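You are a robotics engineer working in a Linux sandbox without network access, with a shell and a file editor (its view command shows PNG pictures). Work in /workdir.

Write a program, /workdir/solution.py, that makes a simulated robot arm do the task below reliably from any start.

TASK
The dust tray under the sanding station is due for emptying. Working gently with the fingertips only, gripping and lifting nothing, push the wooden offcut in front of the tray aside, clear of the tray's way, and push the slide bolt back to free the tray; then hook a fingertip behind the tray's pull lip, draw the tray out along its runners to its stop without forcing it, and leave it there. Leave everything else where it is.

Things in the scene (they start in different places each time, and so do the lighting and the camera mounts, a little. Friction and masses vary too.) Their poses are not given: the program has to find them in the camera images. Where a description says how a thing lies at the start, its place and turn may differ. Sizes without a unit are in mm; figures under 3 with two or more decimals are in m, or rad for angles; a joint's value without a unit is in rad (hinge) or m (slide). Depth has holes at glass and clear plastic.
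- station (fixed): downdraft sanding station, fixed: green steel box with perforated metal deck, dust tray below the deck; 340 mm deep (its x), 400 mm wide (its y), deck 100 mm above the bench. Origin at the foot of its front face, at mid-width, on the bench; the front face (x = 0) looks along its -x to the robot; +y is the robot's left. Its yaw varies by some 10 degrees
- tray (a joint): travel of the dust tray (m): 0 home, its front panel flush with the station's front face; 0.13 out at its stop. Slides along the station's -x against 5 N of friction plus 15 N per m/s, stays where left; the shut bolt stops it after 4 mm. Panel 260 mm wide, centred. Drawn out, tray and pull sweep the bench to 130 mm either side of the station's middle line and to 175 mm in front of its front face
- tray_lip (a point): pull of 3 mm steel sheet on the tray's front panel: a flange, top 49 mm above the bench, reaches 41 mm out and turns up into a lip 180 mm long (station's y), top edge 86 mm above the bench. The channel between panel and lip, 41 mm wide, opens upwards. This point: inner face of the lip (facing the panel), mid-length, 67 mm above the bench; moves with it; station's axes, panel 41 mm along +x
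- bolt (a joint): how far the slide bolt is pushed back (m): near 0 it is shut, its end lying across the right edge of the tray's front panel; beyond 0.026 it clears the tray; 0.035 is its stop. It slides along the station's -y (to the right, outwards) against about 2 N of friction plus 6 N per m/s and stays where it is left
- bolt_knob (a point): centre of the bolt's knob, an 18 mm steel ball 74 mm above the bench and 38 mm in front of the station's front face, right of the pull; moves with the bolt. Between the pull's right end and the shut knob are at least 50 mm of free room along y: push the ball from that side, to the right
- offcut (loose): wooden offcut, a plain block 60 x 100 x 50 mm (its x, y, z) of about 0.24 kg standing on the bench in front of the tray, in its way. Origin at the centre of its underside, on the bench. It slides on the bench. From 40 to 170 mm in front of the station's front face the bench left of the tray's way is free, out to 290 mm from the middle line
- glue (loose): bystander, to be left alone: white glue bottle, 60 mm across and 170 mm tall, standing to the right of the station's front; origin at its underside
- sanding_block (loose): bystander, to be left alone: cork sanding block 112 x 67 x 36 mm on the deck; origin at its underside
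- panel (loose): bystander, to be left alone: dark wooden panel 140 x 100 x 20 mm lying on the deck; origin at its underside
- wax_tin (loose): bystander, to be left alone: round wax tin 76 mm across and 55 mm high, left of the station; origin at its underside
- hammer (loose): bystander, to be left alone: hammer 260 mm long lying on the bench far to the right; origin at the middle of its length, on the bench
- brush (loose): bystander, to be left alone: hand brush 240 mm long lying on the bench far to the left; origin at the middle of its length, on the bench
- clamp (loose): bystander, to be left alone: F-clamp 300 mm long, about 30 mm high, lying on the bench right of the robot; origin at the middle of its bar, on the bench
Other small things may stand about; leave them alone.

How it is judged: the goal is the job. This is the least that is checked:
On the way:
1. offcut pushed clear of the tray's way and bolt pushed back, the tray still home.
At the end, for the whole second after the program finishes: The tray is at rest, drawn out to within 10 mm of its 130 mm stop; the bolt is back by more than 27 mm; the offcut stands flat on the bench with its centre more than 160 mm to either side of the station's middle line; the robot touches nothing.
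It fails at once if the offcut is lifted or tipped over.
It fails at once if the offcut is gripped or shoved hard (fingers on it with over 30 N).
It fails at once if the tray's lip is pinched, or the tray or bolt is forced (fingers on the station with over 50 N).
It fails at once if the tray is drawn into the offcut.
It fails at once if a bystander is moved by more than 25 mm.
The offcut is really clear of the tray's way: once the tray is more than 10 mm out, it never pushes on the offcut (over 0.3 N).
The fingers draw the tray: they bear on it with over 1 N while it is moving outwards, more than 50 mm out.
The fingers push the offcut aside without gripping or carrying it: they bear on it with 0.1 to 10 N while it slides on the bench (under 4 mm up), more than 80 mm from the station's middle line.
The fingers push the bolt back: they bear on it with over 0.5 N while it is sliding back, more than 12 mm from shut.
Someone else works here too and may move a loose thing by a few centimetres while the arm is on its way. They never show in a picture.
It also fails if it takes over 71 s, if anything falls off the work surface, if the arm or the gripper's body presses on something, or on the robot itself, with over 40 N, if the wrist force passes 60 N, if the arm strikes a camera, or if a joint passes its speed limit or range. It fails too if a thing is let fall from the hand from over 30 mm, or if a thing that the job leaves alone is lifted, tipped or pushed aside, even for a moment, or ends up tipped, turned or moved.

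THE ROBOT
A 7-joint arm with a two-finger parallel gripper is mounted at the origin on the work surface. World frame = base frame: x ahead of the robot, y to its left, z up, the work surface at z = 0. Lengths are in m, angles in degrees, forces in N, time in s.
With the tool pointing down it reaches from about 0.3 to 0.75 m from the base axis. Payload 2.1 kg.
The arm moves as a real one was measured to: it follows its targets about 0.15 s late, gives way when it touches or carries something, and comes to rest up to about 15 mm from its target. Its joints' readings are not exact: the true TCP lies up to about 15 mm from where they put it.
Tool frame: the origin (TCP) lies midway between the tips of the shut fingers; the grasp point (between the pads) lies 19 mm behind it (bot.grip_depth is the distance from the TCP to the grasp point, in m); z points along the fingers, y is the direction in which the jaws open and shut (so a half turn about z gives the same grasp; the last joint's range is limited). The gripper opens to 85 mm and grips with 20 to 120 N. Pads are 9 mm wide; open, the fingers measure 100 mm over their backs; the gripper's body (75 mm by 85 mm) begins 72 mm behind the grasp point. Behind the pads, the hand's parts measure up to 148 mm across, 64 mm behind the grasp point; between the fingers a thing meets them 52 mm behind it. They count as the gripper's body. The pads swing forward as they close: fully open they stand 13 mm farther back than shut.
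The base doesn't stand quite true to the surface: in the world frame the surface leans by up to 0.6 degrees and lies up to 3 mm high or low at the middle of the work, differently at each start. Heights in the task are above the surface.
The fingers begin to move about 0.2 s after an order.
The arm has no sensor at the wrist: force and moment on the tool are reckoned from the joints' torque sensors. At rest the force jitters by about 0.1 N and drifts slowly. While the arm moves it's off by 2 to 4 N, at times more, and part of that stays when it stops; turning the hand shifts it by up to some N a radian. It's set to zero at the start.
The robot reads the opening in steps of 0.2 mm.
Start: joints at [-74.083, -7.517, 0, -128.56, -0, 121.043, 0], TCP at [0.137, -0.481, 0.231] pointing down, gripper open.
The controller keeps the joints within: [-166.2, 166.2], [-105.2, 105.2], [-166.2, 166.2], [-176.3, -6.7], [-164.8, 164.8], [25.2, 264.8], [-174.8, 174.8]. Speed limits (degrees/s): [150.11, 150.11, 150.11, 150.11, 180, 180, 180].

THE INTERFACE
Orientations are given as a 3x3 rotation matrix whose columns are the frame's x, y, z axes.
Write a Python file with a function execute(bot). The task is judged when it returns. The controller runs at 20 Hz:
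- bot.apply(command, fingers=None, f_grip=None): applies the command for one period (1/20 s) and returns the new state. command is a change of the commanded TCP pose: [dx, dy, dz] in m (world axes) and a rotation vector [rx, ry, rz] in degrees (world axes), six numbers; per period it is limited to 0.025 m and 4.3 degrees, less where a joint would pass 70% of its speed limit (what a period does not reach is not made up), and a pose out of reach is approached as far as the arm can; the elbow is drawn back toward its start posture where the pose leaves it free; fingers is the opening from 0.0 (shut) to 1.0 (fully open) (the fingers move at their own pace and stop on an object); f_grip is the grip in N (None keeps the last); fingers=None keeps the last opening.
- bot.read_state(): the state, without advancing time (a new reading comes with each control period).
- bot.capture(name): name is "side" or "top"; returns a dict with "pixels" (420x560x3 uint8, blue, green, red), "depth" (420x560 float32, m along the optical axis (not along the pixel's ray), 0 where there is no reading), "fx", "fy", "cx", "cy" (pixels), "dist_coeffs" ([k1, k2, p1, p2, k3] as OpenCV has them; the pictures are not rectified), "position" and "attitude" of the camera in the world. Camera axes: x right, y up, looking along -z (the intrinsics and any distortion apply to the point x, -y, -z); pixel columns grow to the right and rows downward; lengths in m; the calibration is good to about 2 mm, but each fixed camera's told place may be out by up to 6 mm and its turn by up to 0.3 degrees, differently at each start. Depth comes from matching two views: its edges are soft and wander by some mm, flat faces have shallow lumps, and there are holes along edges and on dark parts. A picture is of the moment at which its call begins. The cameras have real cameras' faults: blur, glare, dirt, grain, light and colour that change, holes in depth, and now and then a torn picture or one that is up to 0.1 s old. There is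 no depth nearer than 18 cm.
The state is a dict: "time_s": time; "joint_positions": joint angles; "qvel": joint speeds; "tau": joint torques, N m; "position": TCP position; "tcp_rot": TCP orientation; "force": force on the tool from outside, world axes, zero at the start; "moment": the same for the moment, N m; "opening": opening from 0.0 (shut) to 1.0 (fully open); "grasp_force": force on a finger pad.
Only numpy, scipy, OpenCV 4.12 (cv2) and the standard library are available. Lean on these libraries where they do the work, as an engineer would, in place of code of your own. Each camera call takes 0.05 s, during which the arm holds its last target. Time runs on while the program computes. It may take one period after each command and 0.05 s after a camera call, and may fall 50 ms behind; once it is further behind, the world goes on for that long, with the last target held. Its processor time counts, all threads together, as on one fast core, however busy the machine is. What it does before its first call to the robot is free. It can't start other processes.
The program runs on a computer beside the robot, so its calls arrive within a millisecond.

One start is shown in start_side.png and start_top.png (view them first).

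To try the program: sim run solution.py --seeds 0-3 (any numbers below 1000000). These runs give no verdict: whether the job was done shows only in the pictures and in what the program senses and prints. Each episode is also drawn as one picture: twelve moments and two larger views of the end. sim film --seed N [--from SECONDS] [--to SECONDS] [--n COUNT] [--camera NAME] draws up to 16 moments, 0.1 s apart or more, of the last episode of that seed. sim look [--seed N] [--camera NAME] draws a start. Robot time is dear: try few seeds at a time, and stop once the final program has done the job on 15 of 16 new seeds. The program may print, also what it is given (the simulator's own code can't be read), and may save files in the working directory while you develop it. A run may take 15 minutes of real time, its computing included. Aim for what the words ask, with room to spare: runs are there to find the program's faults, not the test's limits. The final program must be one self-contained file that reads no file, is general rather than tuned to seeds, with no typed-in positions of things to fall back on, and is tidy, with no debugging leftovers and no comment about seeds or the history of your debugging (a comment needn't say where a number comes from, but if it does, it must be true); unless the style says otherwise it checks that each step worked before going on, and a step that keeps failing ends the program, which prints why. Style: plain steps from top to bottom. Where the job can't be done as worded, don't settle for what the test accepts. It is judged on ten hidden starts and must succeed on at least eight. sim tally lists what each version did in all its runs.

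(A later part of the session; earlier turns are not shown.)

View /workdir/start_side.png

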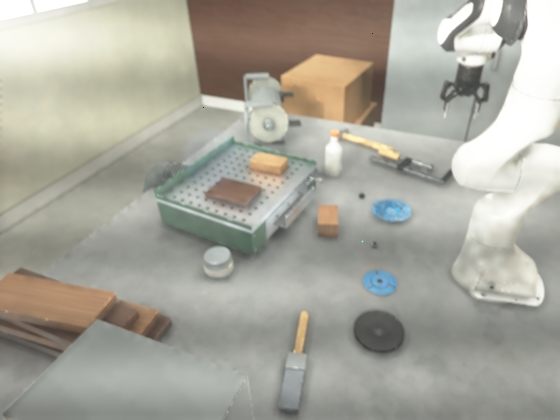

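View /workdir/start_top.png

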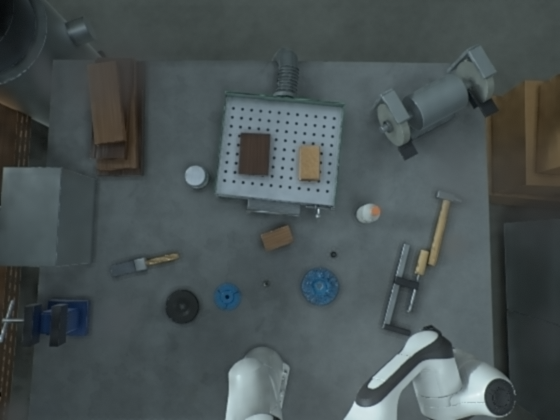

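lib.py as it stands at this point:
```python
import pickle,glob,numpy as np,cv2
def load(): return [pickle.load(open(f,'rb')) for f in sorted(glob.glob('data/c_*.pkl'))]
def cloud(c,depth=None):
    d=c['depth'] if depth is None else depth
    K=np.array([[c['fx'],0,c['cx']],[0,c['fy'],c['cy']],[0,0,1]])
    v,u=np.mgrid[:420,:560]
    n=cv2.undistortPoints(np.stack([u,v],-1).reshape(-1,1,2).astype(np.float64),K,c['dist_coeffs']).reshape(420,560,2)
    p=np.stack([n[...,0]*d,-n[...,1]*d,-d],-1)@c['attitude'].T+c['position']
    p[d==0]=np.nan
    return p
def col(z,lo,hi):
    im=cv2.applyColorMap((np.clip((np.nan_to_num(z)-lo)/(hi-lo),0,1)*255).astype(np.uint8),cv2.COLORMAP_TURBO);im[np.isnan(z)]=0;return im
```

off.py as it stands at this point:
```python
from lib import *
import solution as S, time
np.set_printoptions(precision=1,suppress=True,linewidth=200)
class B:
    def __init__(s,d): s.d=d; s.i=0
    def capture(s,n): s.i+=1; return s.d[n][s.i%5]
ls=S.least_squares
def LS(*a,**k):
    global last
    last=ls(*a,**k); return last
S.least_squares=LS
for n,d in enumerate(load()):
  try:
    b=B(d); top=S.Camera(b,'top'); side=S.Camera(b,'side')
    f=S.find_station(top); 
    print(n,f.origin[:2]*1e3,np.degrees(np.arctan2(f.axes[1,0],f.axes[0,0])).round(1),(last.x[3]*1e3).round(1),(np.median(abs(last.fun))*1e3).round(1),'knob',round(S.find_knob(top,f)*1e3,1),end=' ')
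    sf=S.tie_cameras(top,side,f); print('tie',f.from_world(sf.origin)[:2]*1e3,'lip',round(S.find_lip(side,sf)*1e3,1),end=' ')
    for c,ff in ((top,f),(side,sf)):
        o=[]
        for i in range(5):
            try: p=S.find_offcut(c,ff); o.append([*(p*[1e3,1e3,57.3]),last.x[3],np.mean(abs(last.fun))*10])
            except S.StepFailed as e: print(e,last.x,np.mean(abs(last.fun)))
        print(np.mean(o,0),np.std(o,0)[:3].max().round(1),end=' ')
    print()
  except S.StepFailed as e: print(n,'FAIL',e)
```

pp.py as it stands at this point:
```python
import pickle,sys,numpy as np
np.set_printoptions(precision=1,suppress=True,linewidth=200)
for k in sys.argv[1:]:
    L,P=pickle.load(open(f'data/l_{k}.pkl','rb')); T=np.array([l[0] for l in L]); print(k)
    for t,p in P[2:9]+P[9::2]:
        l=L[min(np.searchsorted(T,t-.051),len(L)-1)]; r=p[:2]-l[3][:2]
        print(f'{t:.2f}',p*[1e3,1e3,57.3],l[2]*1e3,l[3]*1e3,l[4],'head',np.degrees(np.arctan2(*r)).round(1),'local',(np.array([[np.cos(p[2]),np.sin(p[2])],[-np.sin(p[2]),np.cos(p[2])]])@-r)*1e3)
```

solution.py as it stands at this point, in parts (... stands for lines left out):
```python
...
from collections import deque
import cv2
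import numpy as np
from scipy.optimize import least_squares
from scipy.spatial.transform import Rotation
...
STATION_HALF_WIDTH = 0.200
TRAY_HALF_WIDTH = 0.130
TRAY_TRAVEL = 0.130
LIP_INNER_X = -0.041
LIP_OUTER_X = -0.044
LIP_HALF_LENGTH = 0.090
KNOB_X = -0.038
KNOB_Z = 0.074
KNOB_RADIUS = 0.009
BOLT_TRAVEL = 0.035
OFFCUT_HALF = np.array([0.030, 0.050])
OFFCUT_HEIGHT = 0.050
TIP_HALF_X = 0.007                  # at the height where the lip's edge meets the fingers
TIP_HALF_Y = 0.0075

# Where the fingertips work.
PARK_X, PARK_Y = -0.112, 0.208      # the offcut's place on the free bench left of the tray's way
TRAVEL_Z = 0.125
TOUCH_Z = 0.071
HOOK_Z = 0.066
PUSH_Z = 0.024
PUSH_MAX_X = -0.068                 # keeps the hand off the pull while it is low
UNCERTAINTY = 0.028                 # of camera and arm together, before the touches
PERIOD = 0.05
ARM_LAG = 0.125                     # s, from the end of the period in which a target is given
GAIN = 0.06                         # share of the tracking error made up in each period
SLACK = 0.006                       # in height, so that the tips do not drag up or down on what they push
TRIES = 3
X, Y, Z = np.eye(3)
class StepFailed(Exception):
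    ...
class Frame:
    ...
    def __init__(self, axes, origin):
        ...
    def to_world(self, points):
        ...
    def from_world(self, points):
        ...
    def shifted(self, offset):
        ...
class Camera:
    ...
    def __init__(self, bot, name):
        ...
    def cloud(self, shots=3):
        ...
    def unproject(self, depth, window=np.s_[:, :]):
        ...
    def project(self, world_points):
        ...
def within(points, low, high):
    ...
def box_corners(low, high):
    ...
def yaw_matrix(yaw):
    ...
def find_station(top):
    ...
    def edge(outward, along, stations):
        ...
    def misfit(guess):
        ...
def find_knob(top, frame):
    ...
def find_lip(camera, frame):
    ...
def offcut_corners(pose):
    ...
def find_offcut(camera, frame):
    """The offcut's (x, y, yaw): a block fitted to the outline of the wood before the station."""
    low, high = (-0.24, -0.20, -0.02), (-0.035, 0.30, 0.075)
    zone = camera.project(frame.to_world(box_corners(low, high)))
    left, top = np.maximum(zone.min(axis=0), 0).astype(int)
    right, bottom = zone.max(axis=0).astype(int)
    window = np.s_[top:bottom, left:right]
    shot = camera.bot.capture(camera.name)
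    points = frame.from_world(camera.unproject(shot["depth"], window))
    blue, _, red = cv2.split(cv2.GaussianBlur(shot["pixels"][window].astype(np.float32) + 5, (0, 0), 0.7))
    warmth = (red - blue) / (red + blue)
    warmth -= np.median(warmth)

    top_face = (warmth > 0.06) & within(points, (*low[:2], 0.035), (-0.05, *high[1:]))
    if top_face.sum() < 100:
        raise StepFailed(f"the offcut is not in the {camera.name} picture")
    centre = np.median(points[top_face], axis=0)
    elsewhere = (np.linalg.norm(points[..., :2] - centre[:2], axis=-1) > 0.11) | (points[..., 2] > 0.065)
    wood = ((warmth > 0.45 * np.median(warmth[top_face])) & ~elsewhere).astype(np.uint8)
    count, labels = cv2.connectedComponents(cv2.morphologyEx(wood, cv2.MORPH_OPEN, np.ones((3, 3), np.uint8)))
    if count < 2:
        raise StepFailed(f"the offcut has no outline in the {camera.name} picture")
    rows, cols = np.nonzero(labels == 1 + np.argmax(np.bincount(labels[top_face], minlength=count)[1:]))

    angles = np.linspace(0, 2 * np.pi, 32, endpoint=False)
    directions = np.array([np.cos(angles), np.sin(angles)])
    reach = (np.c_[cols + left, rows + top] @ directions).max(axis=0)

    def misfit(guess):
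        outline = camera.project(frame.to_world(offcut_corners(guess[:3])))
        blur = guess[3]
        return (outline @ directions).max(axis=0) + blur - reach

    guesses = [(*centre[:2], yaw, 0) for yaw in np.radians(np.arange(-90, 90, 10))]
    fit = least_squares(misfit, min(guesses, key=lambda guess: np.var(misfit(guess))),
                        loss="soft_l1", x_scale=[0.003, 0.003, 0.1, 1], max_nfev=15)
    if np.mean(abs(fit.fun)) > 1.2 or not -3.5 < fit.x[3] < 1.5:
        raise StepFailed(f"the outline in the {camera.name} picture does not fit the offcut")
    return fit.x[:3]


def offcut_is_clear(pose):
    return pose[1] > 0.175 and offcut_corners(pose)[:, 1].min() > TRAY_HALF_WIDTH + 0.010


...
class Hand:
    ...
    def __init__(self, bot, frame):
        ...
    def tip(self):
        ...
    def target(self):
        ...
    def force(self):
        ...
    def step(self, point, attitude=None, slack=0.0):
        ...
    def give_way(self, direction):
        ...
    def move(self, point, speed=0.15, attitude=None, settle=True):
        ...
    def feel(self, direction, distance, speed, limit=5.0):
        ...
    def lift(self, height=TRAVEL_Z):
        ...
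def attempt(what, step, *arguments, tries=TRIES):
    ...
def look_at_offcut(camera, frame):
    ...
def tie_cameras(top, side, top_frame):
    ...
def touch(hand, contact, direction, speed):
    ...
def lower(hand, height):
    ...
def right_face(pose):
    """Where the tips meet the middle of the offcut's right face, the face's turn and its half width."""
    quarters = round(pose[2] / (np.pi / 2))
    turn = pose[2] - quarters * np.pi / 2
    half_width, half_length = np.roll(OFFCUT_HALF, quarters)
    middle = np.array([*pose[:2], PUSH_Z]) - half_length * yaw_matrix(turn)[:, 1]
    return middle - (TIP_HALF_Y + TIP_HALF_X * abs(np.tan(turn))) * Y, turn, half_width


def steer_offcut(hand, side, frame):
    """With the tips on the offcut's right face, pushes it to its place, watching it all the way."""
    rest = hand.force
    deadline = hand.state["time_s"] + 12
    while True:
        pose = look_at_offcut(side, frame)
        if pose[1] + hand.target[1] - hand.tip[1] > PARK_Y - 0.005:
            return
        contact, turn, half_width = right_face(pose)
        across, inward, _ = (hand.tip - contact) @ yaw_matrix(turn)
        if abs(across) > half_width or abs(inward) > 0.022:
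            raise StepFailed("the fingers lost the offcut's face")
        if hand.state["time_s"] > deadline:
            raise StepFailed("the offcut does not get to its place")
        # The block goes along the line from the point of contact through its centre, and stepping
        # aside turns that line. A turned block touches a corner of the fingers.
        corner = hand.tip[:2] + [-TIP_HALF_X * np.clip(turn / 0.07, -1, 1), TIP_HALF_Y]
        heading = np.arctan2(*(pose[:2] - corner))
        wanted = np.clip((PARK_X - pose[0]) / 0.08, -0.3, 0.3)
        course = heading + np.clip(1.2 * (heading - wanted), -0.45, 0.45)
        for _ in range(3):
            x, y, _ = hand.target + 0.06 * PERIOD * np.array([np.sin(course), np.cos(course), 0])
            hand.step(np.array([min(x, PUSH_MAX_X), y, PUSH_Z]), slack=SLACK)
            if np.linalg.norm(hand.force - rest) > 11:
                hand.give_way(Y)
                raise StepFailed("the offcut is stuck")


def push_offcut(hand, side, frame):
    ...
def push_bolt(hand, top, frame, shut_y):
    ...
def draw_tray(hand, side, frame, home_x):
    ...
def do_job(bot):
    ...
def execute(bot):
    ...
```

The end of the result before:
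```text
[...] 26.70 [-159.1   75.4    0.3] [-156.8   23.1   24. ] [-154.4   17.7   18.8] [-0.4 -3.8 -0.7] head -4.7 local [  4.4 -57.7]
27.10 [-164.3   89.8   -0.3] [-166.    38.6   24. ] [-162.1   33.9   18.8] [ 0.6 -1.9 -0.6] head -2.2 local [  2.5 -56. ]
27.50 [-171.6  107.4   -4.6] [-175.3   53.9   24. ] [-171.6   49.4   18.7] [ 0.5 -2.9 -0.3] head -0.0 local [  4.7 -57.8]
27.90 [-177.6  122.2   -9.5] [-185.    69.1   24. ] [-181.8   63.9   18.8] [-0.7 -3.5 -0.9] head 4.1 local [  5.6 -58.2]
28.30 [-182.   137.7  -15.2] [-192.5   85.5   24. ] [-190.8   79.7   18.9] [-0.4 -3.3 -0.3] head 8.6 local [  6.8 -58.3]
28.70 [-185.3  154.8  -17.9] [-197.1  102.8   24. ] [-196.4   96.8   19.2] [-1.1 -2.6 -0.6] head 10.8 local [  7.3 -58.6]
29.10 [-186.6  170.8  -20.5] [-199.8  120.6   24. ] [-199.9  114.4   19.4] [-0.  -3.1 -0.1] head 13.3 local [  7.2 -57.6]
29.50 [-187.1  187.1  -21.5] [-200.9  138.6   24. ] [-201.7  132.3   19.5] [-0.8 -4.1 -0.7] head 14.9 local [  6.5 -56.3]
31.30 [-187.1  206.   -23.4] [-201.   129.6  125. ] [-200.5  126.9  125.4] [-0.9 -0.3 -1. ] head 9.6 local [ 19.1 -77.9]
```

```bash
cd /workdir; cat > ps.py <<'E'
import numpy as np, itertools
rng=np.random.default_rng(0)
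def R(a): return np.array([[np.cos(a),-np.sin(a)],[np.sin(a),np.cos(a)]])
def sim(yaw,x0,y0,bias,W,p,rho=31):
    Wm,smax,look,wmax,K,steer,park=p
    c=np.array([x0,y0],float); th=np.radians(yaw)
    s=-np.sign(th)*np.clip(50*abs(np.tan(th))-Wm,0,smax)
    tip=c+R(th)@[s,-50]; tip[0]+=bias; tip[1]-=W*abs(np.tan(th))+abs(bias*np.tan(th))+1; tgt=tip.copy(); ext=[];edge=0; n=0
    while c[1]<208 and n<900:
        if n%18==0:
            t=th+rng.normal(0,.02); cor=tip+[-bias-Wm*np.clip(t/.07,-1,1),0]; h=np.arctan2(*(c-cor))
            w=np.clip((park-c[0])/look,-wmax,wmax); co=h+np.clip(K*(h-w),-steer,steer)
        n+=1; tgt+=.5*np.array([np.sin(co),np.cos(co)]); tgt[0]=min(tgt[0],-68+bias); v=np.array([(tgt[0]-tip[0])/18,tgt[1]-tip[1]]); tip+=v
        for it in range(4):
          for sg in rng.permutation([-1,1]):
            r=R(-th)@(tip+[sg*W,0]-c); pen=r[1]+50
            if pen>1e-4:
                edge=max(edge,abs(r[0])); j=np.array([-r[1],r[0]]); M=np.eye(2)+np.outer(j,j)/rho**2
                vl=R(-th)@v; d=np.array([vl[0]/max(vl[1],1e-3)*pen*(it==0),pen]); f=np.linalg.solve(M,d)
                if abs(f[0])>f[1]: f=np.array([np.sign(f[0]),1.]); f*=pen/(M@f)[1]
                c=c+R(th)@f; th+=j@f/rho**2
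        e=30*abs(np.cos(th))+50*abs(np.sin(th)); ext.append((c[0]-e,c[0]+e,c[1]))
    ext=np.array(ext); far=ext[ext[:,2]>120]
    return far[:,0].min(),ext[:,1].max(),edge,c[0],np.degrees(th)
if __name__=='__main__':
  np.set_printoptions(precision=0,suppress=True,linewidth=200)
  old=(7,0,80,.3,1.2,.45,-112)
  print([np.array(sim(y,-121,0,b,11,old)) for y,b in((29,4),(-21,0),(-27,0))])
  from multiprocessing import Pool
  cases=list(itertools.product([-30,-20,-8,8,20,30],[-140,-115],[-50,45],[-4,4]))
  def job(p):
    r=np.array([sim(*c,11,p) for c in cases]); return p,r[:,0].min().round(),r[:,0].mean().round(),r[:,1].max().round(),r[:,2].max().round(),r[:,3].std().round()
  for r in Pool(4).map(job,[old]+[(11,s,l,w,k,st,-108) for s in(0,5,8) for l,w in((80,.3),(120,.2),(60,.15)) for k,st in((.6,.3),(1.2,.45),(2,.5))]): print(*r)
E
OMP_NUM_THREADS=1 python3 ps.py
```

```text
[array([-197.,  -71.,   13., -155.,  -14.]), array([-164.,  -73.,   12., -125.,  -12.]), array([-165.,  -67.,   12., -126.,  -11.])]
(7, 0, 80, 0.3, 1.2, 0.45, -112) -216.0 -170.0 -36.0 18.0 26.0
(11, 0, 80, 0.3, 0.6, 0.3, -108) -206.0 -165.0 -32.0 17.0 27.0
(11, 0, 80, 0.3, 1.2, 0.45, -108) -212.0 -166.0 -40.0 18.0 23.0
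(11, 0, 80, 0.3, 2, 0.5, -108) -217.0 -167.0 -51.0 18.0 18.0
(11, 0, 120, 0.2, 0.6, 0.3, -108) -217.0 -168.0 -24.0 17.0 31.0
(11, 0, 120, 0.2, 1.2, 0.45, -108) -196.0 -164.0 -46.0 17.0 21.0
(11, 0, 120, 0.2, 2, 0.5, -108) -205.0 -165.0 -51.0 18.0 18.0
(11, 0, 60, 0.15, 0.6, 0.3, -108) -227.0 -168.0 -19.0 17.0 33.0
(11, 0, 60, 0.15, 1.2, 0.45, -108) -198.0 -163.0 -44.0 17.0 22.0
(11, 0, 60, 0.15, 2, 0.5, -108) -193.0 -164.0 -47.0 18.0 16.0
(11, 5, 80, 0.3, 0.6, 0.3, -108) -200.0 -166.0 -30.0 23.0 25.0
(11, 5, 80, 0.3, 1.2, 0.45, -108) -207.0 -164.0 -43.0 22.0 17.0
(11, 5, 80, 0.3, 2, 0.5, -108) -203.0 -162.0 -48.0 22.0 13.0
(11, 5, 120, 0.2, 0.6, 0.3, -108) -211.0 -169.0 -27.0 22.0 29.0
(11, 5, 120, 0.2, 1.2, 0.45, -108) -203.0 -165.0 -43.0 22.0 20.0
(11, 5, 120, 0.2, 2, 0.5, -108) -199.0 -163.0 -48.0 22.0 16.0
(11, 5, 60, 0.15, 0.6, 0.3, -108) -221.0 -170.0 -24.0 22.0 30.0
(11, 5, 60, 0.15, 1.2, 0.45, -108) -197.0 -164.0 -44.0 22.0 21.0
(11, 5, 60, 0.15, 2, 0.5, -108) -191.0 -163.0 -48.0 22.0 15.0
(11, 8, 80, 0.3, 0.6, 0.3, -108) -198.0 -166.0 -29.0 25.0 25.0
(11, 8, 80, 0.3, 1.2, 0.45, -108) -202.0 -163.0 -31.0 25.0 17.0
(11, 8, 80, 0.3, 2, 0.5, -108) -204.0 -162.0 -36.0 25.0 13.0
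(11, 8, 120, 0.2, 0.6, 0.3, -108) -207.0 -170.0 -27.0 25.0 28.0
(11, 8, 120, 0.2, 1.2, 0.45, -108) -193.0 -166.0 -42.0 25.0 20.0
(11, 8, 120, 0.2, 2, 0.5, -108) -200.0 -165.0 -47.0 25.0 16.0
(11, 8, 60, 0.15, 0.6, 0.3, -108) -217.0 -171.0 -26.0 25.0 29.0
(11, 8, 60, 0.15, 1.2, 0.45, -108) -196.0 -165.0 -43.0 25.0 20.0
(11, 8, 60, 0.15, 2, 0.5, -108) -192.0 -164.0 -47.0 25.0 15.0
```

```bash
cd /workdir; cat > ps2.py <<'E'
import numpy as np, itertools
from scipy.optimize import differential_evolution
C=np.array(list(itertools.product([-30,-22,-14,-5,5,14,22,30],[-136,-112],[-60,48],[-4,0,4])),float).T
def sim(p,W=11,rho=31,seed=0):
    rng=np.random.default_rng(seed)
    Wm,smax,look,wmax,K,steer,park,soft=p
    th=np.radians(C[0]); x=C[1].copy(); y=C[2].copy(); bias=C[3]
    s=-np.sign(th)*np.clip(50*abs(np.tan(th))-11,0,smax)
    tx=x+np.cos(th)*s+50*np.sin(th)+bias; ty=y+np.sin(th)*s-50*np.cos(th)-(W+abs(bias))*abs(np.tan(th))-1; gx=tx.copy()
    lo=np.zeros_like(x); hi=lo-999; edge=lo.copy()
    for n in range(380):
        on=y<208
        if n%9==0:
            t=th+rng.normal(0,.02,th.shape); h=np.arctan2(x-(tx-bias-Wm*np.clip(t/soft,-1,1)),y-ty)
            w=np.clip((park-x)/look,-wmax,wmax); co=h+np.clip(K*(h-w),-steer,steer)
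        gx=np.minimum(gx+np.sin(co)*on,-68+bias); vx=(gx-tx)/9*on; vy=np.cos(co)*on; tx+=vx; ty+=vy
        for it in range(3):
          for sg in ((-1,1) if n%2 else (1,-1)):
            c,s=np.cos(th),np.sin(th); dx,dy=tx+sg*W-x,ty-y; rx,ry=c*dx+s*dy,-s*dx+c*dy; pen=np.maximum(ry+50,0)
            edge=np.maximum(edge,abs(rx)*(pen>0)); a,b,d=1+ry*ry/rho**2,-rx*ry/rho**2,1+rx*rx/rho**2
            u=np.clip((c*vx+s*vy)/np.maximum(-s*vx+c*vy,1e-3),-3,3)*pen*(it==0); det=a*d-b*b; fx,fy=(d*u-b*pen)/det,(a*pen-b*u)/det
            x+=c*fx-s*fy; y+=s*fx+c*fy; th+=(-ry*fx+rx*fy)/rho**2
        e=30*abs(np.cos(th))+50*abs(np.sin(th)); lo=np.minimum(lo,(x-e)*(y>120)); hi=np.maximum(hi,x+e)
    return lo,hi,edge,x,np.degrees(th)
def cost(p):
    lo,hi,edge,x,th=sim(p); return (np.maximum(-160-lo,0)**2).mean()+(np.maximum(hi+62,0)**2).mean()+5*(np.maximum(edge-22,0)**2).mean()
def show(p):
    for W,rho in((11,31),(8,31),(11,45)):
        lo,hi,edge,x,th=sim(p,W,rho,1); print(np.round(p,2),W,rho,'lo',lo.min().round(),np.percentile(lo,10).round(),'hi',hi.max().round(),'edge',edge.max().round(),'x',x.mean().round(),x.std().round(),'yaw',abs(th).max().round())
if __name__=='__main__':
    show((7,0,80,.3,1.2,.45,-112,.07))
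    r=differential_evolution(cost,[(5,14),(0,9),(30,200),(.03,.35),(.5,4),(.2,.55),(-125,-100),(.04,.3)],popsize=6,maxiter=25,workers=4,updating='deferred',polish=False,seed=1)
    show(r.x); show((11,5,100,.12,3,.5,-112,.07))
E
OMP_NUM_THREADS=1 python3 ps2.py
cat > v.py <<'E'
from lib import *
import solution as S
from scipy import ndimage as ni
class B:
    def __init__(s,d): s.d=d; s.i=0
    def capture(s,n): s.i+=1; return s.d[n][s.i%5]
o=[];t=[]
for d in load():
    b=B(d); top=S.Camera(b,'top'); f=S.find_station(top); p=f.from_world(top.cloud(5)); h=ni.median_filter(np.nan_to_num(p[...,2]),3)>.009
    q=p[h&S.within(p,(-.4,.13,0),(-.09,.28,.2))]; o.append(int(q[:,0].max()*1e3) if len(q) else None)
    q=p[S.within(p,(-.09,.21,.025),(.1,.28,.08))&(p[...,1]>.225)]; t.append(int(q[:,0].min()*1e3) if len(q) else None)
print(o);print(t)
E
python3 v.py
```

```text
[ 7.00e+00  0.00e+00  8.00e+01  3.00e-01  1.20e+00  4.50e-01 -1.12e+02
  7.00e-02] 11 31 lo -210.0 -196.0 hi -36.0 edge 18.0 x -121.0 22.0 yaw 23.0
[ 7.00e+00  0.00e+00  8.00e+01  3.00e-01  1.20e+00  4.50e-01 -1.12e+02
  7.00e-02] 8 31 lo -209.0 -192.0 hi -40.0 edge 14.0 x -115.0 20.0 yaw 25.0
[ 7.00e+00  0.00e+00  8.00e+01  3.00e-01  1.20e+00  4.50e-01 -1.12e+02
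  7.00e-02] 11 45 lo -229.0 -208.0 hi -37.0 edge 18.0 x -124.0 30.0 yaw 24.0
[ 1.2780e+01  3.0600e+00  1.1067e+02  2.4000e-01  3.7400e+00  4.8000e-01
 -1.1553e+02  4.0000e-02] 11 31 lo -194.0 -175.0 hi -57.0 edge 21.0 x -117.0 10.0 yaw 23.0
[ 1.2780e+01  3.0600e+00  1.1067e+02  2.4000e-01  3.7400e+00  4.8000e-01
 -1.1553e+02  4.0000e-02] 8 31 lo -193.0 -176.0 hi -53.0 edge 17.0 x -117.0 16.0 yaw 20.0
[ 1.2780e+01  3.0600e+00  1.1067e+02  2.4000e-01  3.7400e+00  4.8000e-01
 -1.1553e+02  4.0000e-02] 11 45 lo -202.0 -182.0 hi -49.0 edge 21.0 x -116.0 11.0 yaw 27.0
[ 1.10e+01  5.00e+00  1.00e+02  1.20e-01  3.00e+00  5.00e-01 -1.12e+02
  7.00e-02] 11 31 lo -188.0 -180.0 hi -55.0 edge 23.0 x -116.0 11.0 yaw 25.0
[ 1.10e+01  5.00e+00  1.00e+02  1.20e-01  3.00e+00  5.00e-01 -1.12e+02
  7.00e-02] 8 31 lo -205.0 -182.0 hi -42.0 edge 19.0 x -116.0 17.0 yaw 25.0
[ 1.10e+01  5.00e+00  1.00e+02  1.20e-01  3.00e+00  5.00e-01 -1.12e+02
  7.00e-02] 11 45 lo -194.0 -184.0 hi -51.0 edge 23.0 x -116.0 14.0 yaw 25.0
[-397, -331, -235, None, -352, -162, None, None, -391, -344, -338, -334, -359, None, -390, None, None, -173, -247, None, None, -379, None, -313, -313, -262, -224, -192, None, -164, -271, -352]
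[0, -9, -31, -40, -19, -31, 19, -25, -16, -29, -6, 10, -4, -21, -23, 16, 1, -36, 13, -27, -19, -24, -10, -34, -28, 6, 11, -35, -26, -17, -6, -24]
```

```bash
cd /workdir; cat > v.py <<'E'
from lib import *
import solution as S
class B:
    def __init__(s,d): s.d=d; s.i=0
    def capture(s,n): s.i+=1; return s.d[n][s.i%5]
D=load(); ims=[]
for n in (5,17,27,29,26,2,3,18):
    d=D[n]; b=B(d); top=S.Camera(b,'top'); f=S.find_station(top)
    r,cc=np.mgrid[:400,:450]; W=f.to_world(np.stack([(50-r.ravel())/1e3,(420-cc.ravel())/1e3,np.full(r.size,.015)],1))
    uv=top.project(W).reshape(400,450,2).astype(np.float32)
    im=cv2.remap(d['top'][0]['pixels'],uv[...,0],uv[...,1],cv2.INTER_CUBIC)
    cv2.rectangle(im,(130,90),(290,220),(0,255,0)); ims.append(im)
cv2.imwrite('a.png',np.vstack([np.hstack(ims[:4]),np.hstack(ims[4:])]))
E
python3 v.py
```

View /workdir/a.png

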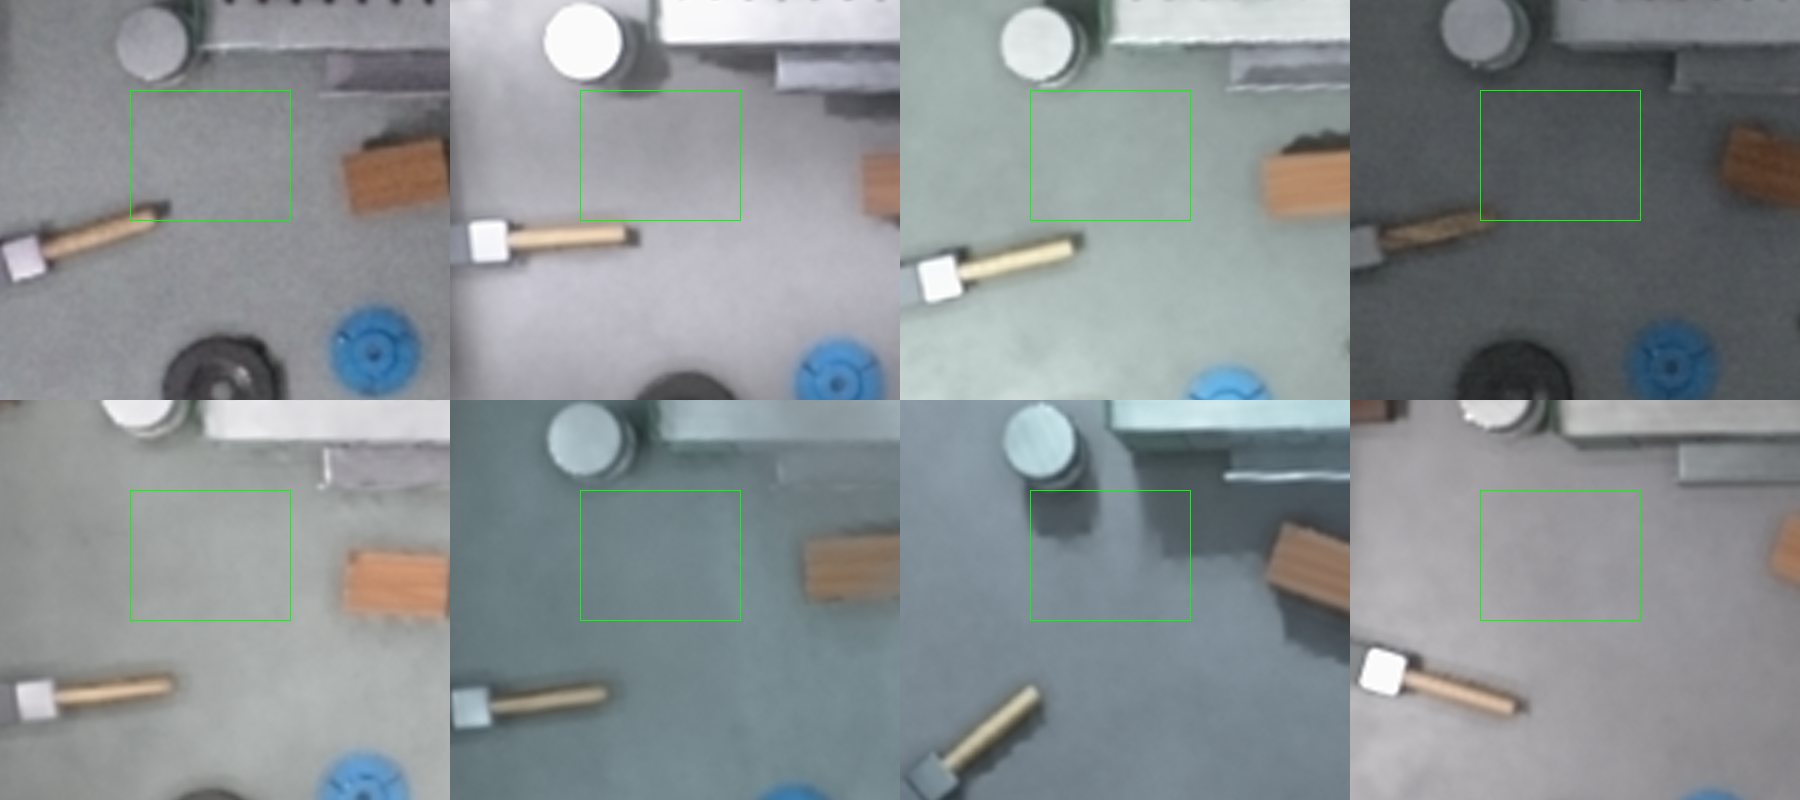

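```bash
cd /workdir; python3 - <<'E'
s=open('solution.py').read()
def rep(a,b):
    global s
    assert s.count(a)==1,a
    s=s.replace(a,b)
rep("TIP_HALF_Y = 0.0075\n","TIP_HALF_Y = 0.0075\nFINGER_HALF_X = 0.011               # higher up, where the offcut's top edge meets them\n")
rep("PARK_X, PARK_Y = -0.112, 0.208 ","PARK_X, PARK_Y = -0.107, 0.200 ")
rep('''    elsewhere = (np.linalg.norm(points[..., :2] - centre[:2], axis=-1) > 0.11) | (points[..., 2] > 0.065)
''','''    top_face &= np.linalg.norm(points - centre, axis=-1) < 0.075
    # Other wood may lie close by, and the steel pull mirrors the offcut.
    x, y, z = np.moveaxis(points, -1, 0)
    elsewhere = ((np.linalg.norm(points - centre, axis=-1) > 0.12) | (z > 0.065)
                 | (x < x[top_face].min() - 0.012) | (y > y[top_face].max() + 0.012))
''')
rep('''    """Where the tips meet the middle of the offcut's right face, the face's turn and its half width."""''','''    """Where the tips meet the offcut's right face, the face's turn and its half width."""''')
rep('''    middle = np.array([*pose[:2], PUSH_Z]) - half_length * yaw_matrix(turn)[:, 1]
    return middle - (TIP_HALF_Y + TIP_HALF_X * abs(np.tan(turn))) * Y, turn, half_width''','''    slope = np.tan(turn)
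    aside = -np.sign(slope) * np.clip(half_length * abs(slope) - FINGER_HALF_X, 0, 0.005)   # helps to straighten it
    point = np.array([*pose[:2], PUSH_Z]) + yaw_matrix(turn) @ [aside, -half_length, 0]
    return point - (TIP_HALF_Y + FINGER_HALF_X * abs(slope)) * Y, turn, half_width''')
rep("[-TIP_HALF_X * np.clip(turn / 0.07, -1, 1), TIP_HALF_Y]","[-FINGER_HALF_X * np.clip(turn / 0.06, -1, 1), TIP_HALF_Y]")
rep("/ 0.08, -0.3, 0.3)","/ 0.10, -0.2, 0.2)")
rep("np.clip(1.2 * (heading - wanted), -0.45, 0.45)","np.clip(2.8 * (heading - wanted), -0.48, 0.48)")
rep("> PARK_Y - 0.005:","> PARK_Y - 0.010:     # it runs on a little")
rep("pose[1] > 0.175 and offcut_corners(pose)[:, 1].min() > TRAY_HALF_WIDTH + 0.010","pose[1] > 0.175 and offcut_corners(pose)[:, 1].min() > TRAY_HALF_WIDTH + 0.010")
rep("        if pose[1] + hand.target[1] - hand.tip[1] > PARK_Y - 0.010:     # it runs on a little\n","        if offcut_corners(pose)[:, 1].min() + hand.target[1] - hand.tip[1] > TRAY_HALF_WIDTH + 0.016:\n")
open('solution.py','w').write(s)
E
python3 -c "
from ps2 import *
np.set_printoptions(suppress=True)
show((11,5,100,.2,2.8,.48,-107,.06))"
OMP_NUM_THREADS=1 python3 off.py | cut -c60-170 | awk 'NR%3==0 || /FAIL|outline/'
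cat solution.py tail.py > dev.py; sim run dev.py --seeds 6,120,108,110 | tee o.txt; python3 pp.py $(awk '/ log /{print $2}' o.txt) | awk '$1>20' | cut -c1-110
```

```text
[  11.      5.    100.      0.2     2.8     0.48 -107.      0.06] 11 31 lo -197.0 -184.0 hi -50.0 edge 22.0 x -111.0 12.0 yaw 28.0
[  11.      5.    100.      0.2     2.8     0.48 -107.      0.06] 8 31 lo -194.0 -180.0 hi -49.0 edge 19.0 x -109.0 15.0 yaw 25.0
[  11.      5.    100.      0.2     2.8     0.48 -107.      0.06] 11 45 lo -206.0 -189.0 hi -45.0 edge 22.0 x -112.0 15.0 yaw 29.0
p -43.8 [-116.8   11.5    6.9   -0.9    6.1] 1.8 [-116.9   11.5    2.7   -1.3    3. ] 0.1 
-45.8 [-124.4   18.1    9.6   -1.1    4.9] 0.5 [-124.7   18.1   10.1   -1.3    4.2] 0.3 
44.0 [-116.7   41.9   26.4   -1.1    6.6] 0.1 [-116.7   41.9   28.4   -1.3    2.8] 0.0 
p -43.8 [-115.6   28.   -13.1   -1.5    5. ] 0.3 [-115.4   27.9  -13.4   -1.5    3.1] 0.6 
ip -43.3 [-119.5   25.5    8.6   -1.     4.5] 1.1 [-119.5   25.1    8.    -1.1    3.3] 0.9 
ip -47.9 [-134.1  -46.8    1.1   -1.1    4.2] 0.3 [-134.2  -46.9    2.8   -1.5    2.8] 0.0 
 lip -45.9 [-125.1   34.7   -7.6   -1.5    4.7] 0.4 [-125.3   35.   -11.9   -1.5    2.9] 0.4 
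-42.4 [-132.    -0.6   -5.7   -1.     5.5] 0.1 [-132.1   -0.5   -6.2   -1.1    3.4] 0.2 
ip -42.7 [-134.    19.4   -2.2   -1.     3.7] 0.0 [-134.    19.4   -3.1   -1.3    2.9] 0.0 
p -38.9 [-118.8   -7.4  -15.9   -1.1    5. ] 1.8 [-118.5   -7.6  -16.1   -1.4    4.8] 1.3 
seed 6: ran (51.3 s)
  peaks (forces smoothed over 0.04 s; joint_speed as a share of its limit): {'wrist_N': 13.15, 'joint_speed': 0.27}
  printed:
    DBG [ 0.539  0.064 -0.001] -0.0457
    DBG touch [-1.2 -1.1 10.2] 9.0
    DBG touch [6.6 0.3 3.4] 13.9
    DBG touch [ 0.9  0.1 -4.5] 17.7
    offcut 211 mm left of the middle line [-0.12   0.211 -0.425] 30.1
    DBG bolt -157.4 31.6 28.1 [ -39.  -172.4   64.7]
    bolt at its stop after 30 mm
    DBG tray 130.3 130.4 [-164.3   -1.3   62.6]
    tray out by 130 mm
    log 19584679
seed 120: ran (52.25 s)
  peaks (forces smoothed over 0.04 s; joint_speed as a share of its limit): {'wrist_N': 14.4, 'joint_speed': 0.22}
  printed:
    DBG [ 0.695 -0.052 -0.001] -0.042
    DBG touch [-1.9 -0.5  5.2] 9.3
    DBG touch [8.9 0.1 0.6] 14.4
    DBG touch [ 3.7  0.9 -2.7] 18.2
    offcut 203 mm left of the middle line [-0.15   0.203  0.05 ] 30.9
    DBG bolt -152.2 35.9 34.2 [ -36.9 -171.6   65.5]
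    bolt at its stop after 35 mm
    DBG tray 128.7 128.8 [-162.7   -0.    59.8]
    tray out by 129 mm
    log 19569402
seed 108: ran (52.4 s)
  peaks (forces smoothed over 0.04 s; joint_speed as a share of its limit): {'wrist_N': 14.48, 'joint_speed': 0.19}
  printed:
    DBG [ 0.678 -0.076  0.   ] -0.0409
    DBG touch [-1.7 -0.8  9.9] 8.9
    DBG touch [7.4 0.2 0.3] 14.2
    DBG touch [ 3.3 -0.1 -4.7] 17.9
    offcut 211 mm left of the middle line [-0.105  0.211 -0.416] 31.0
    DBG bolt -152.2 36.2 34.4 [ -37.1 -171.9   65.7]
    bolt at its stop after 35 mm
    DBG tray 128.7 129.9 [-162.7   -0.    60.9]
    tray out by 129 mm
    log 19589311
seed 110: ran (55.0 s)
  peaks (forces smoothed over 0.04 s; joint_speed as a share of its limit): {'wrist_N': 13.73, 'joint_speed': 0.25}
  printed:
    DBG [0.617 0.058 0.   ] -0.0393
    DBG touch [-1.7 -1.1  7.5] 9.2
    DBG touch [21.5  0.2  1.7] 15.4
    DBG touch [ 0.4 -5.9 -4.4] 19.6
    offcut 217 mm left of the middle line [-0.113  0.217 -0.465] 33.8
    DBG bolt -154.1 34.5 34.0 [ -37.7 -172.1   65.7]
    bolt at its stop after 34 mm
    DBG tray 129.0 130.4 [-163.    -0.8   62. ]
    tray out by 130 mm
    log 19604073
seed 6 drawn, picture: /workdir/pics/film_50_6.png
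seed 108 drawn, picture: /workdir/pics/film_50_108.png
seed 110 drawn, picture: /workdir/pics/film_50_110.png
seed 120 drawn, picture: /workdir/pics/film_50_120.png
4 run
19584679
21.65 [-124.5   19.5   10.2] [-115.7  -61.2   68. ] [-117.8  -63.6   65.2] [-5.2 -1.4  0.6] head -4.6 local [ 
23.95 [-124.    18.5   10.3] [-115.7  -39.2   24. ] [-116.1  -43.3   22.3] [-4.7 -3.9 -1.4] head -7.3 local [ 
24.15 [-124.3   19.3    9.9] [-118.   -30.5   24. ] [-116.3  -40.    22.3] [-4.2 -4.4 -0.2] head -7.6 local [ 
24.55 [-124.9   40.     7.2] [-122.1  -13.    24. ] [-118.6  -20.5   22.3] [-4.8 -3.7 -0.3] head -5.9 local [ 
24.95 [-125.    56.3    3.9] [-124.6    4.9   24. ] [-121.6   -2.4   22.3] [-4.6 -3.4  0.2] head -3.4 local [ 
25.35 [-126.2   74.2    0.8] [-124.6   22.8   24. ] [-125.2   15.4   22.4] [-5.2 -2.9  1. ] head -1.0 local [ 
25.75 [-128.8   91.7   -1.8] [-132.    39.2   24. ] [-129.1   33.    22.7] [-4.8 -3.1  0.5] head 0.3 local [  
26.15 [-131.5  107.9   -4.3] [-141.8   54.4   24. ] [-134.4   49.8   22.5] [-4.7 -3.5  0.8] head 2.9 local [  
26.55 [-135.4  122.6   -8.8] [-152.1   69.1   24. ] [-144.8   64.7   19.9] [-4.3 -3.3  1. ] head 9.2 local [ -
26.95 [-139.2  137.2  -19.3] [-160.3   85.1   24. ] [-155.8   79.8   19.7] [-5.2 -3.   1. ] head 16.1 local [ 
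27.35 [-140.3  151.5  -26.6] [-160.5  102.9   24. ] [-162.9   96.    20. ] [-4.1 -3.4  1.3] head 22.2 local [ 
27.75 [-136.   164.6  -28.9] [-152.6  119.    24. ] [-160.2  112.3   24.6] [-7.2 -3.  -0.8] head 24.8 local [ 
28.15 [-128.2  182.1  -24.1] [-145.2  135.3   24. ] [-147.7  129.8   25.4] [-6.4 -3.8  2.5] head 20.4 local [ 
28.55 [-122.4  200.8  -23.6] [-142.1  153.    24. ] [-141.8  148.8   25.4] [-5.2 -3.7  1.2] head 20.5 local [ 
40.25 [-120.6  210.4  -24.4] [-20.5   0.  124.5] [-20.2   3.6 124.5] [-6.5 -2.   0.8] head -25.9 local [ 177. 
19569402
22.20 [-120.5    1.9   30.1] [-100.3  -79.7   68. ] [-103.   -79.3   65.7] [-1.9 -0.9  0.3] head -12.1 local [
24.50 [-120.5    1.8   29.3] [-100.3  -57.7   24. ] [-96.5 -60.4  22.7] [-1.5 -1.8 -0.4] head -21.1 local [ -9
24.70 [-120.3    1.4   29.3] [-106.1  -50.9   24. ] [-96.1 -57.1  22.5] [-2.1 -2.1 -1.1] head -22.5 local [ -7
25.10 [-126.6   11.9   27.3] [-118.   -37.3   24. ] [-105.8  -44.2   18.3] [ 0.3 -2.6  0.1] head -20.3 local [
25.50 [-136.    28.9   17.4] [-128.8  -23.    24. ] [-121.   -28.8   18.3] [ 0.2 -2.2 -0.4] head -14.6 local [
25.90 [-141.7   45.9   11.7] [-137.8   -7.3   24. ] [-132.7  -12.9   18.4] [ 0.1 -2.1  0.4] head -8.7 local [ 
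26.30 [-146.3   61.6    6.4] [-143.6    9.6   24. ] [-141.3    3.9   18.7] [ 0.3 -2.9  0. ] head -5.0 local [ 
26.70 [-147.7   79.5    4.5] [-144.7   27.6   24. ] [-144.9   22.    19.2] [-1.1 -4.  -0.6] head -2.8 local [ 
27.10 [-147.3   94.4    4.5] [-143.8   45.5   24. ] [-144.4   39.9   19.3] [-0.6 -2.2 -0.5] head -3.0 local [ 
27.50 [-147.2  115.2    5.3] [-143.1   63.5   24. ] [-143.5   57.7   19.5] [-0.6 -3.2 -0.2] head -3.7 local [ 
27.90 [-147.2  132.7    6. ] [-143.4   81.5   24. ] [-143.2   75.5   19.5] [-1.7 -3.8 -0.5] head -4.0 local [ 
28.30 [-148.4  149.5    4.6] [-144.1   99.5   24. ] [-143.7   93.4   19.6] [-1.1 -3.6  0.1] head -4.8 local [ 
28.70 [-148.5  167.5    4.4] [-145.1  117.5   24. ] [-144.8  111.3   19.7] [-1.4 -2.7 -0.2] head -3.8 local [ 
29.10 [-150.   185.1    3.6] [-145.3  135.4   24. ] [-146.   129.2   19.9] [-0.1 -3.1 -0.1] head -4.1 local [ 
30.90 [-150.2  202.9    2.8] [-145.4  126.4  125. ] [-143.8  124.7  125.5] [-0.1 -0.4 -1.7] head -4.6 local [ 
19589311
21.95 [-132.8   -2.9   -3.2] [-134.2  -84.    68. ] [-137.   -83.7   65.5] [-2.  -2.2 -0.7] head 3.0 local [  
24.25 [-132.6   -3.2   -2.8] [-134.2  -62.    24. ] [-130.9  -65.1   22.4] [-0.4 -3.9 -0.8] head -1.6 local [ 
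24.45 [-133.    -0.8   -1.8] [-139.8  -54.9   24. ] [-130.7  -62.6   22.2] [-1.3 -5.4 -0.2] head -2.2 local [ 
24.85 [-137.7   16.2   -5.4] [-150.5  -40.4   24. ] [-139.9  -47.1   18.9] [ 1.  -2.9 -0.9] head 2.0 local [  
25.25 [-144.    31.   -14.6] [-160.7  -25.6   24. ] [-153.8  -31.6   18.6] [ 0.6 -2.9 -0.6] head 9.0 local [  
25.65 [-147.8   46.1  -23.5] [-168.6   -9.5   24. ] [-164.6  -15.2   18.5] [-1.5 -2.6 -0.4] head 15.4 local [ 
26.05 [-148.4   61.5  -30.2] [-169.1    8.4   24. ] [-170.2    2.6   18.9] [-1.6 -3.2 -1.2] head 20.4 local [ 
26.45 [-144.6   78.6  -33.7] [-164.1   25.6   24. ] [-168.6   20.6   19.2] [-1.  -3.3 -1.3] head 22.5 local [ 
26.85 [-139.5   93.7  -32. ] [-156.4   41.9   24. ] [-164.    37.3   21.4] [-2.2 -3.  -0.8] head 23.5 local [ 
27.25 [-133.1  107.4  -29.2] [-149.2   58.3   24. ] [-154.3   52.8   25.4] [-1.8 -3.  -0.2] head 21.2 local [ 
27.65 [-127.7  125.7  -26.4] [-146.5   76.    24. ] [-146.1   69.7   25.2] [-2.1 -3.5  0.8] head 18.2 local [ 
28.05 [-124.8  141.1  -28.2] [-145.3   94.    24. ] [-145.2   87.7   25.2] [-1.4 -4.5 -0.1] head 20.8 local [ 
28.45 [-120.2  159.8  -28.7] [-139.3  110.9   24. ] [-141.4  105.3   25.3] [-2.9 -5.   0.4] head 21.3 local [ 
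28.85 [-114.3  176.2  -26.8] [-132.1  127.4   24. ] [-132.3  121.8   25.3] [-2.7 -4.6  1.7] head 18.4 local [ 
29.25 [-109.8  194.   -25.2] [-125.7  144.2   24. ] [-126.3  138.5   25.5] [-0.9 -4.6  1.3] head 16.5 local [ 
31.05 [-105.2  211.1  -23.9] [-122.6  134.7  125. ] [-122.3  133.8  123.9] [-0.8 -0.4 -2.1] head 12.5 local [ 
19604073
20.85 [-113.4  -59.7  -23.5] [-51.6 114.5 125. ] [-51.8 114.2 123.2] [ 0.3  4.8 -1. ] head -160.5 local [-12.7
23.75 [-113.7  -58.3  -24.9] [-128.8 -141.9   68. ] [-131.2 -141.7   65. ] [-0.4  5.1  1.5] head 11.8 local [ 
26.05 [-113.8  -59.2  -23.9] [-128.8 -119.9   24. ] [-126.3 -123.1   22.2] [-0.5  4.2  0.2] head 11.1 local [ 
26.25 [-113.5  -60.   -23.8] [-129.5 -110.9   24. ] [-125.8 -119.5   22.2] [-1.   3.7  0.8] head 11.7 local [ 
26.65 [-114.   -43.3  -22.7] [-131.3  -93.    24. ] [-125.5 -100.8   21.1] [0.2 3.2 1.7] head 11.4 local [ 11.
27.05 [-116.8  -22.8  -24.4] [-134.   -75.2   24. ] [-129.3  -82.    20.1] [0.9 3.2 1. ] head 11.9 local [ 13.
27.45 [-118.2   -4.   -26.9] [-135.6  -57.3   24. ] [-133.6  -63.4   20.1] [0.6 2.5 1. ] head 14.5 local [ 13.
27.85 [-117.6   13.4  -28.1] [-135.2  -39.3   24. ] [-134.6  -44.9   20.1] [0.3 3.7 0.4] head 16.3 local [ 12.
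28.25 [-117.2   32.   -29.8] [-132.8  -21.5   24. ] [-134.8  -26.9   20.2] [0.6 3.2 0.2] head 16.7 local [ 14.
28.65 [-115.8   47.9  -31.1] [-128.6   -4.    24. ] [-134.7   -9.5   20.7] [ 0.1  3.3 -0.7] head 18.3 local [ 
29.05 [-113.2   64.1  -27. ] [-122.7   13.    24. ] [-128.2    7.2   24.9] [-0.8  4.2 -0.1] head 14.7 local [ 
29.45 [-110.4   80.6  -23. ] [-121.4   31.    24. ] [-121.4   24.6   25. ] [-0.   2.7  1.2] head 11.1 local [ 
29.85 [-110.5   98.7  -21.6] [-123.4   48.9   24. ] [-121.6   42.6   25. ] [1.2 3.2 1.9] head 11.1 local [ 10.
30.25 [-112.5  116.3  -22.5] [-125.6   66.7   24. ] [-123.9   60.5   25.1] [0.3 3.5 1.2] head 11.5 local [ 10.
30.65 [-113.3  132.9  -24.4] [-127.2   84.6   24. ] [-126.3   78.3   25.1] [1.2 3.  1.8] head 13.4 local [ 10.
31.05 [-113.3  152.6  -25.6] [-127.7  102.6   24. ] [-126.5   96.5   25.2] [0.7 2.9 1.1] head 13.3 local [ 12.
31.45 [-113.3  170.9  -25. ] [-127.9  120.6   24. ] [-126.3  114.7   25.2] [-0.7  2.7  0.5] head 12.9 local [ 
31.85 [-113.1  188.7  -25.7] [-127.9  138.6   24. ] [-126.3  132.9   25.3] [0.8 2.5 1.8] head 13.4 local [ 12.
32.25 [-113.2  205.5  -25.9] [-127.5  156.6   24. ] [-126.4  150.8   25.3] [-0.4  2.7  2.7] head 13.5 local [ 
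43.85 [-113.3  216.7  -26.6] [-20.5   0.  124.5] [-21.    2.3 125.4] [-0.   4.5  1. ] head -23.3 local [ 178.6
```

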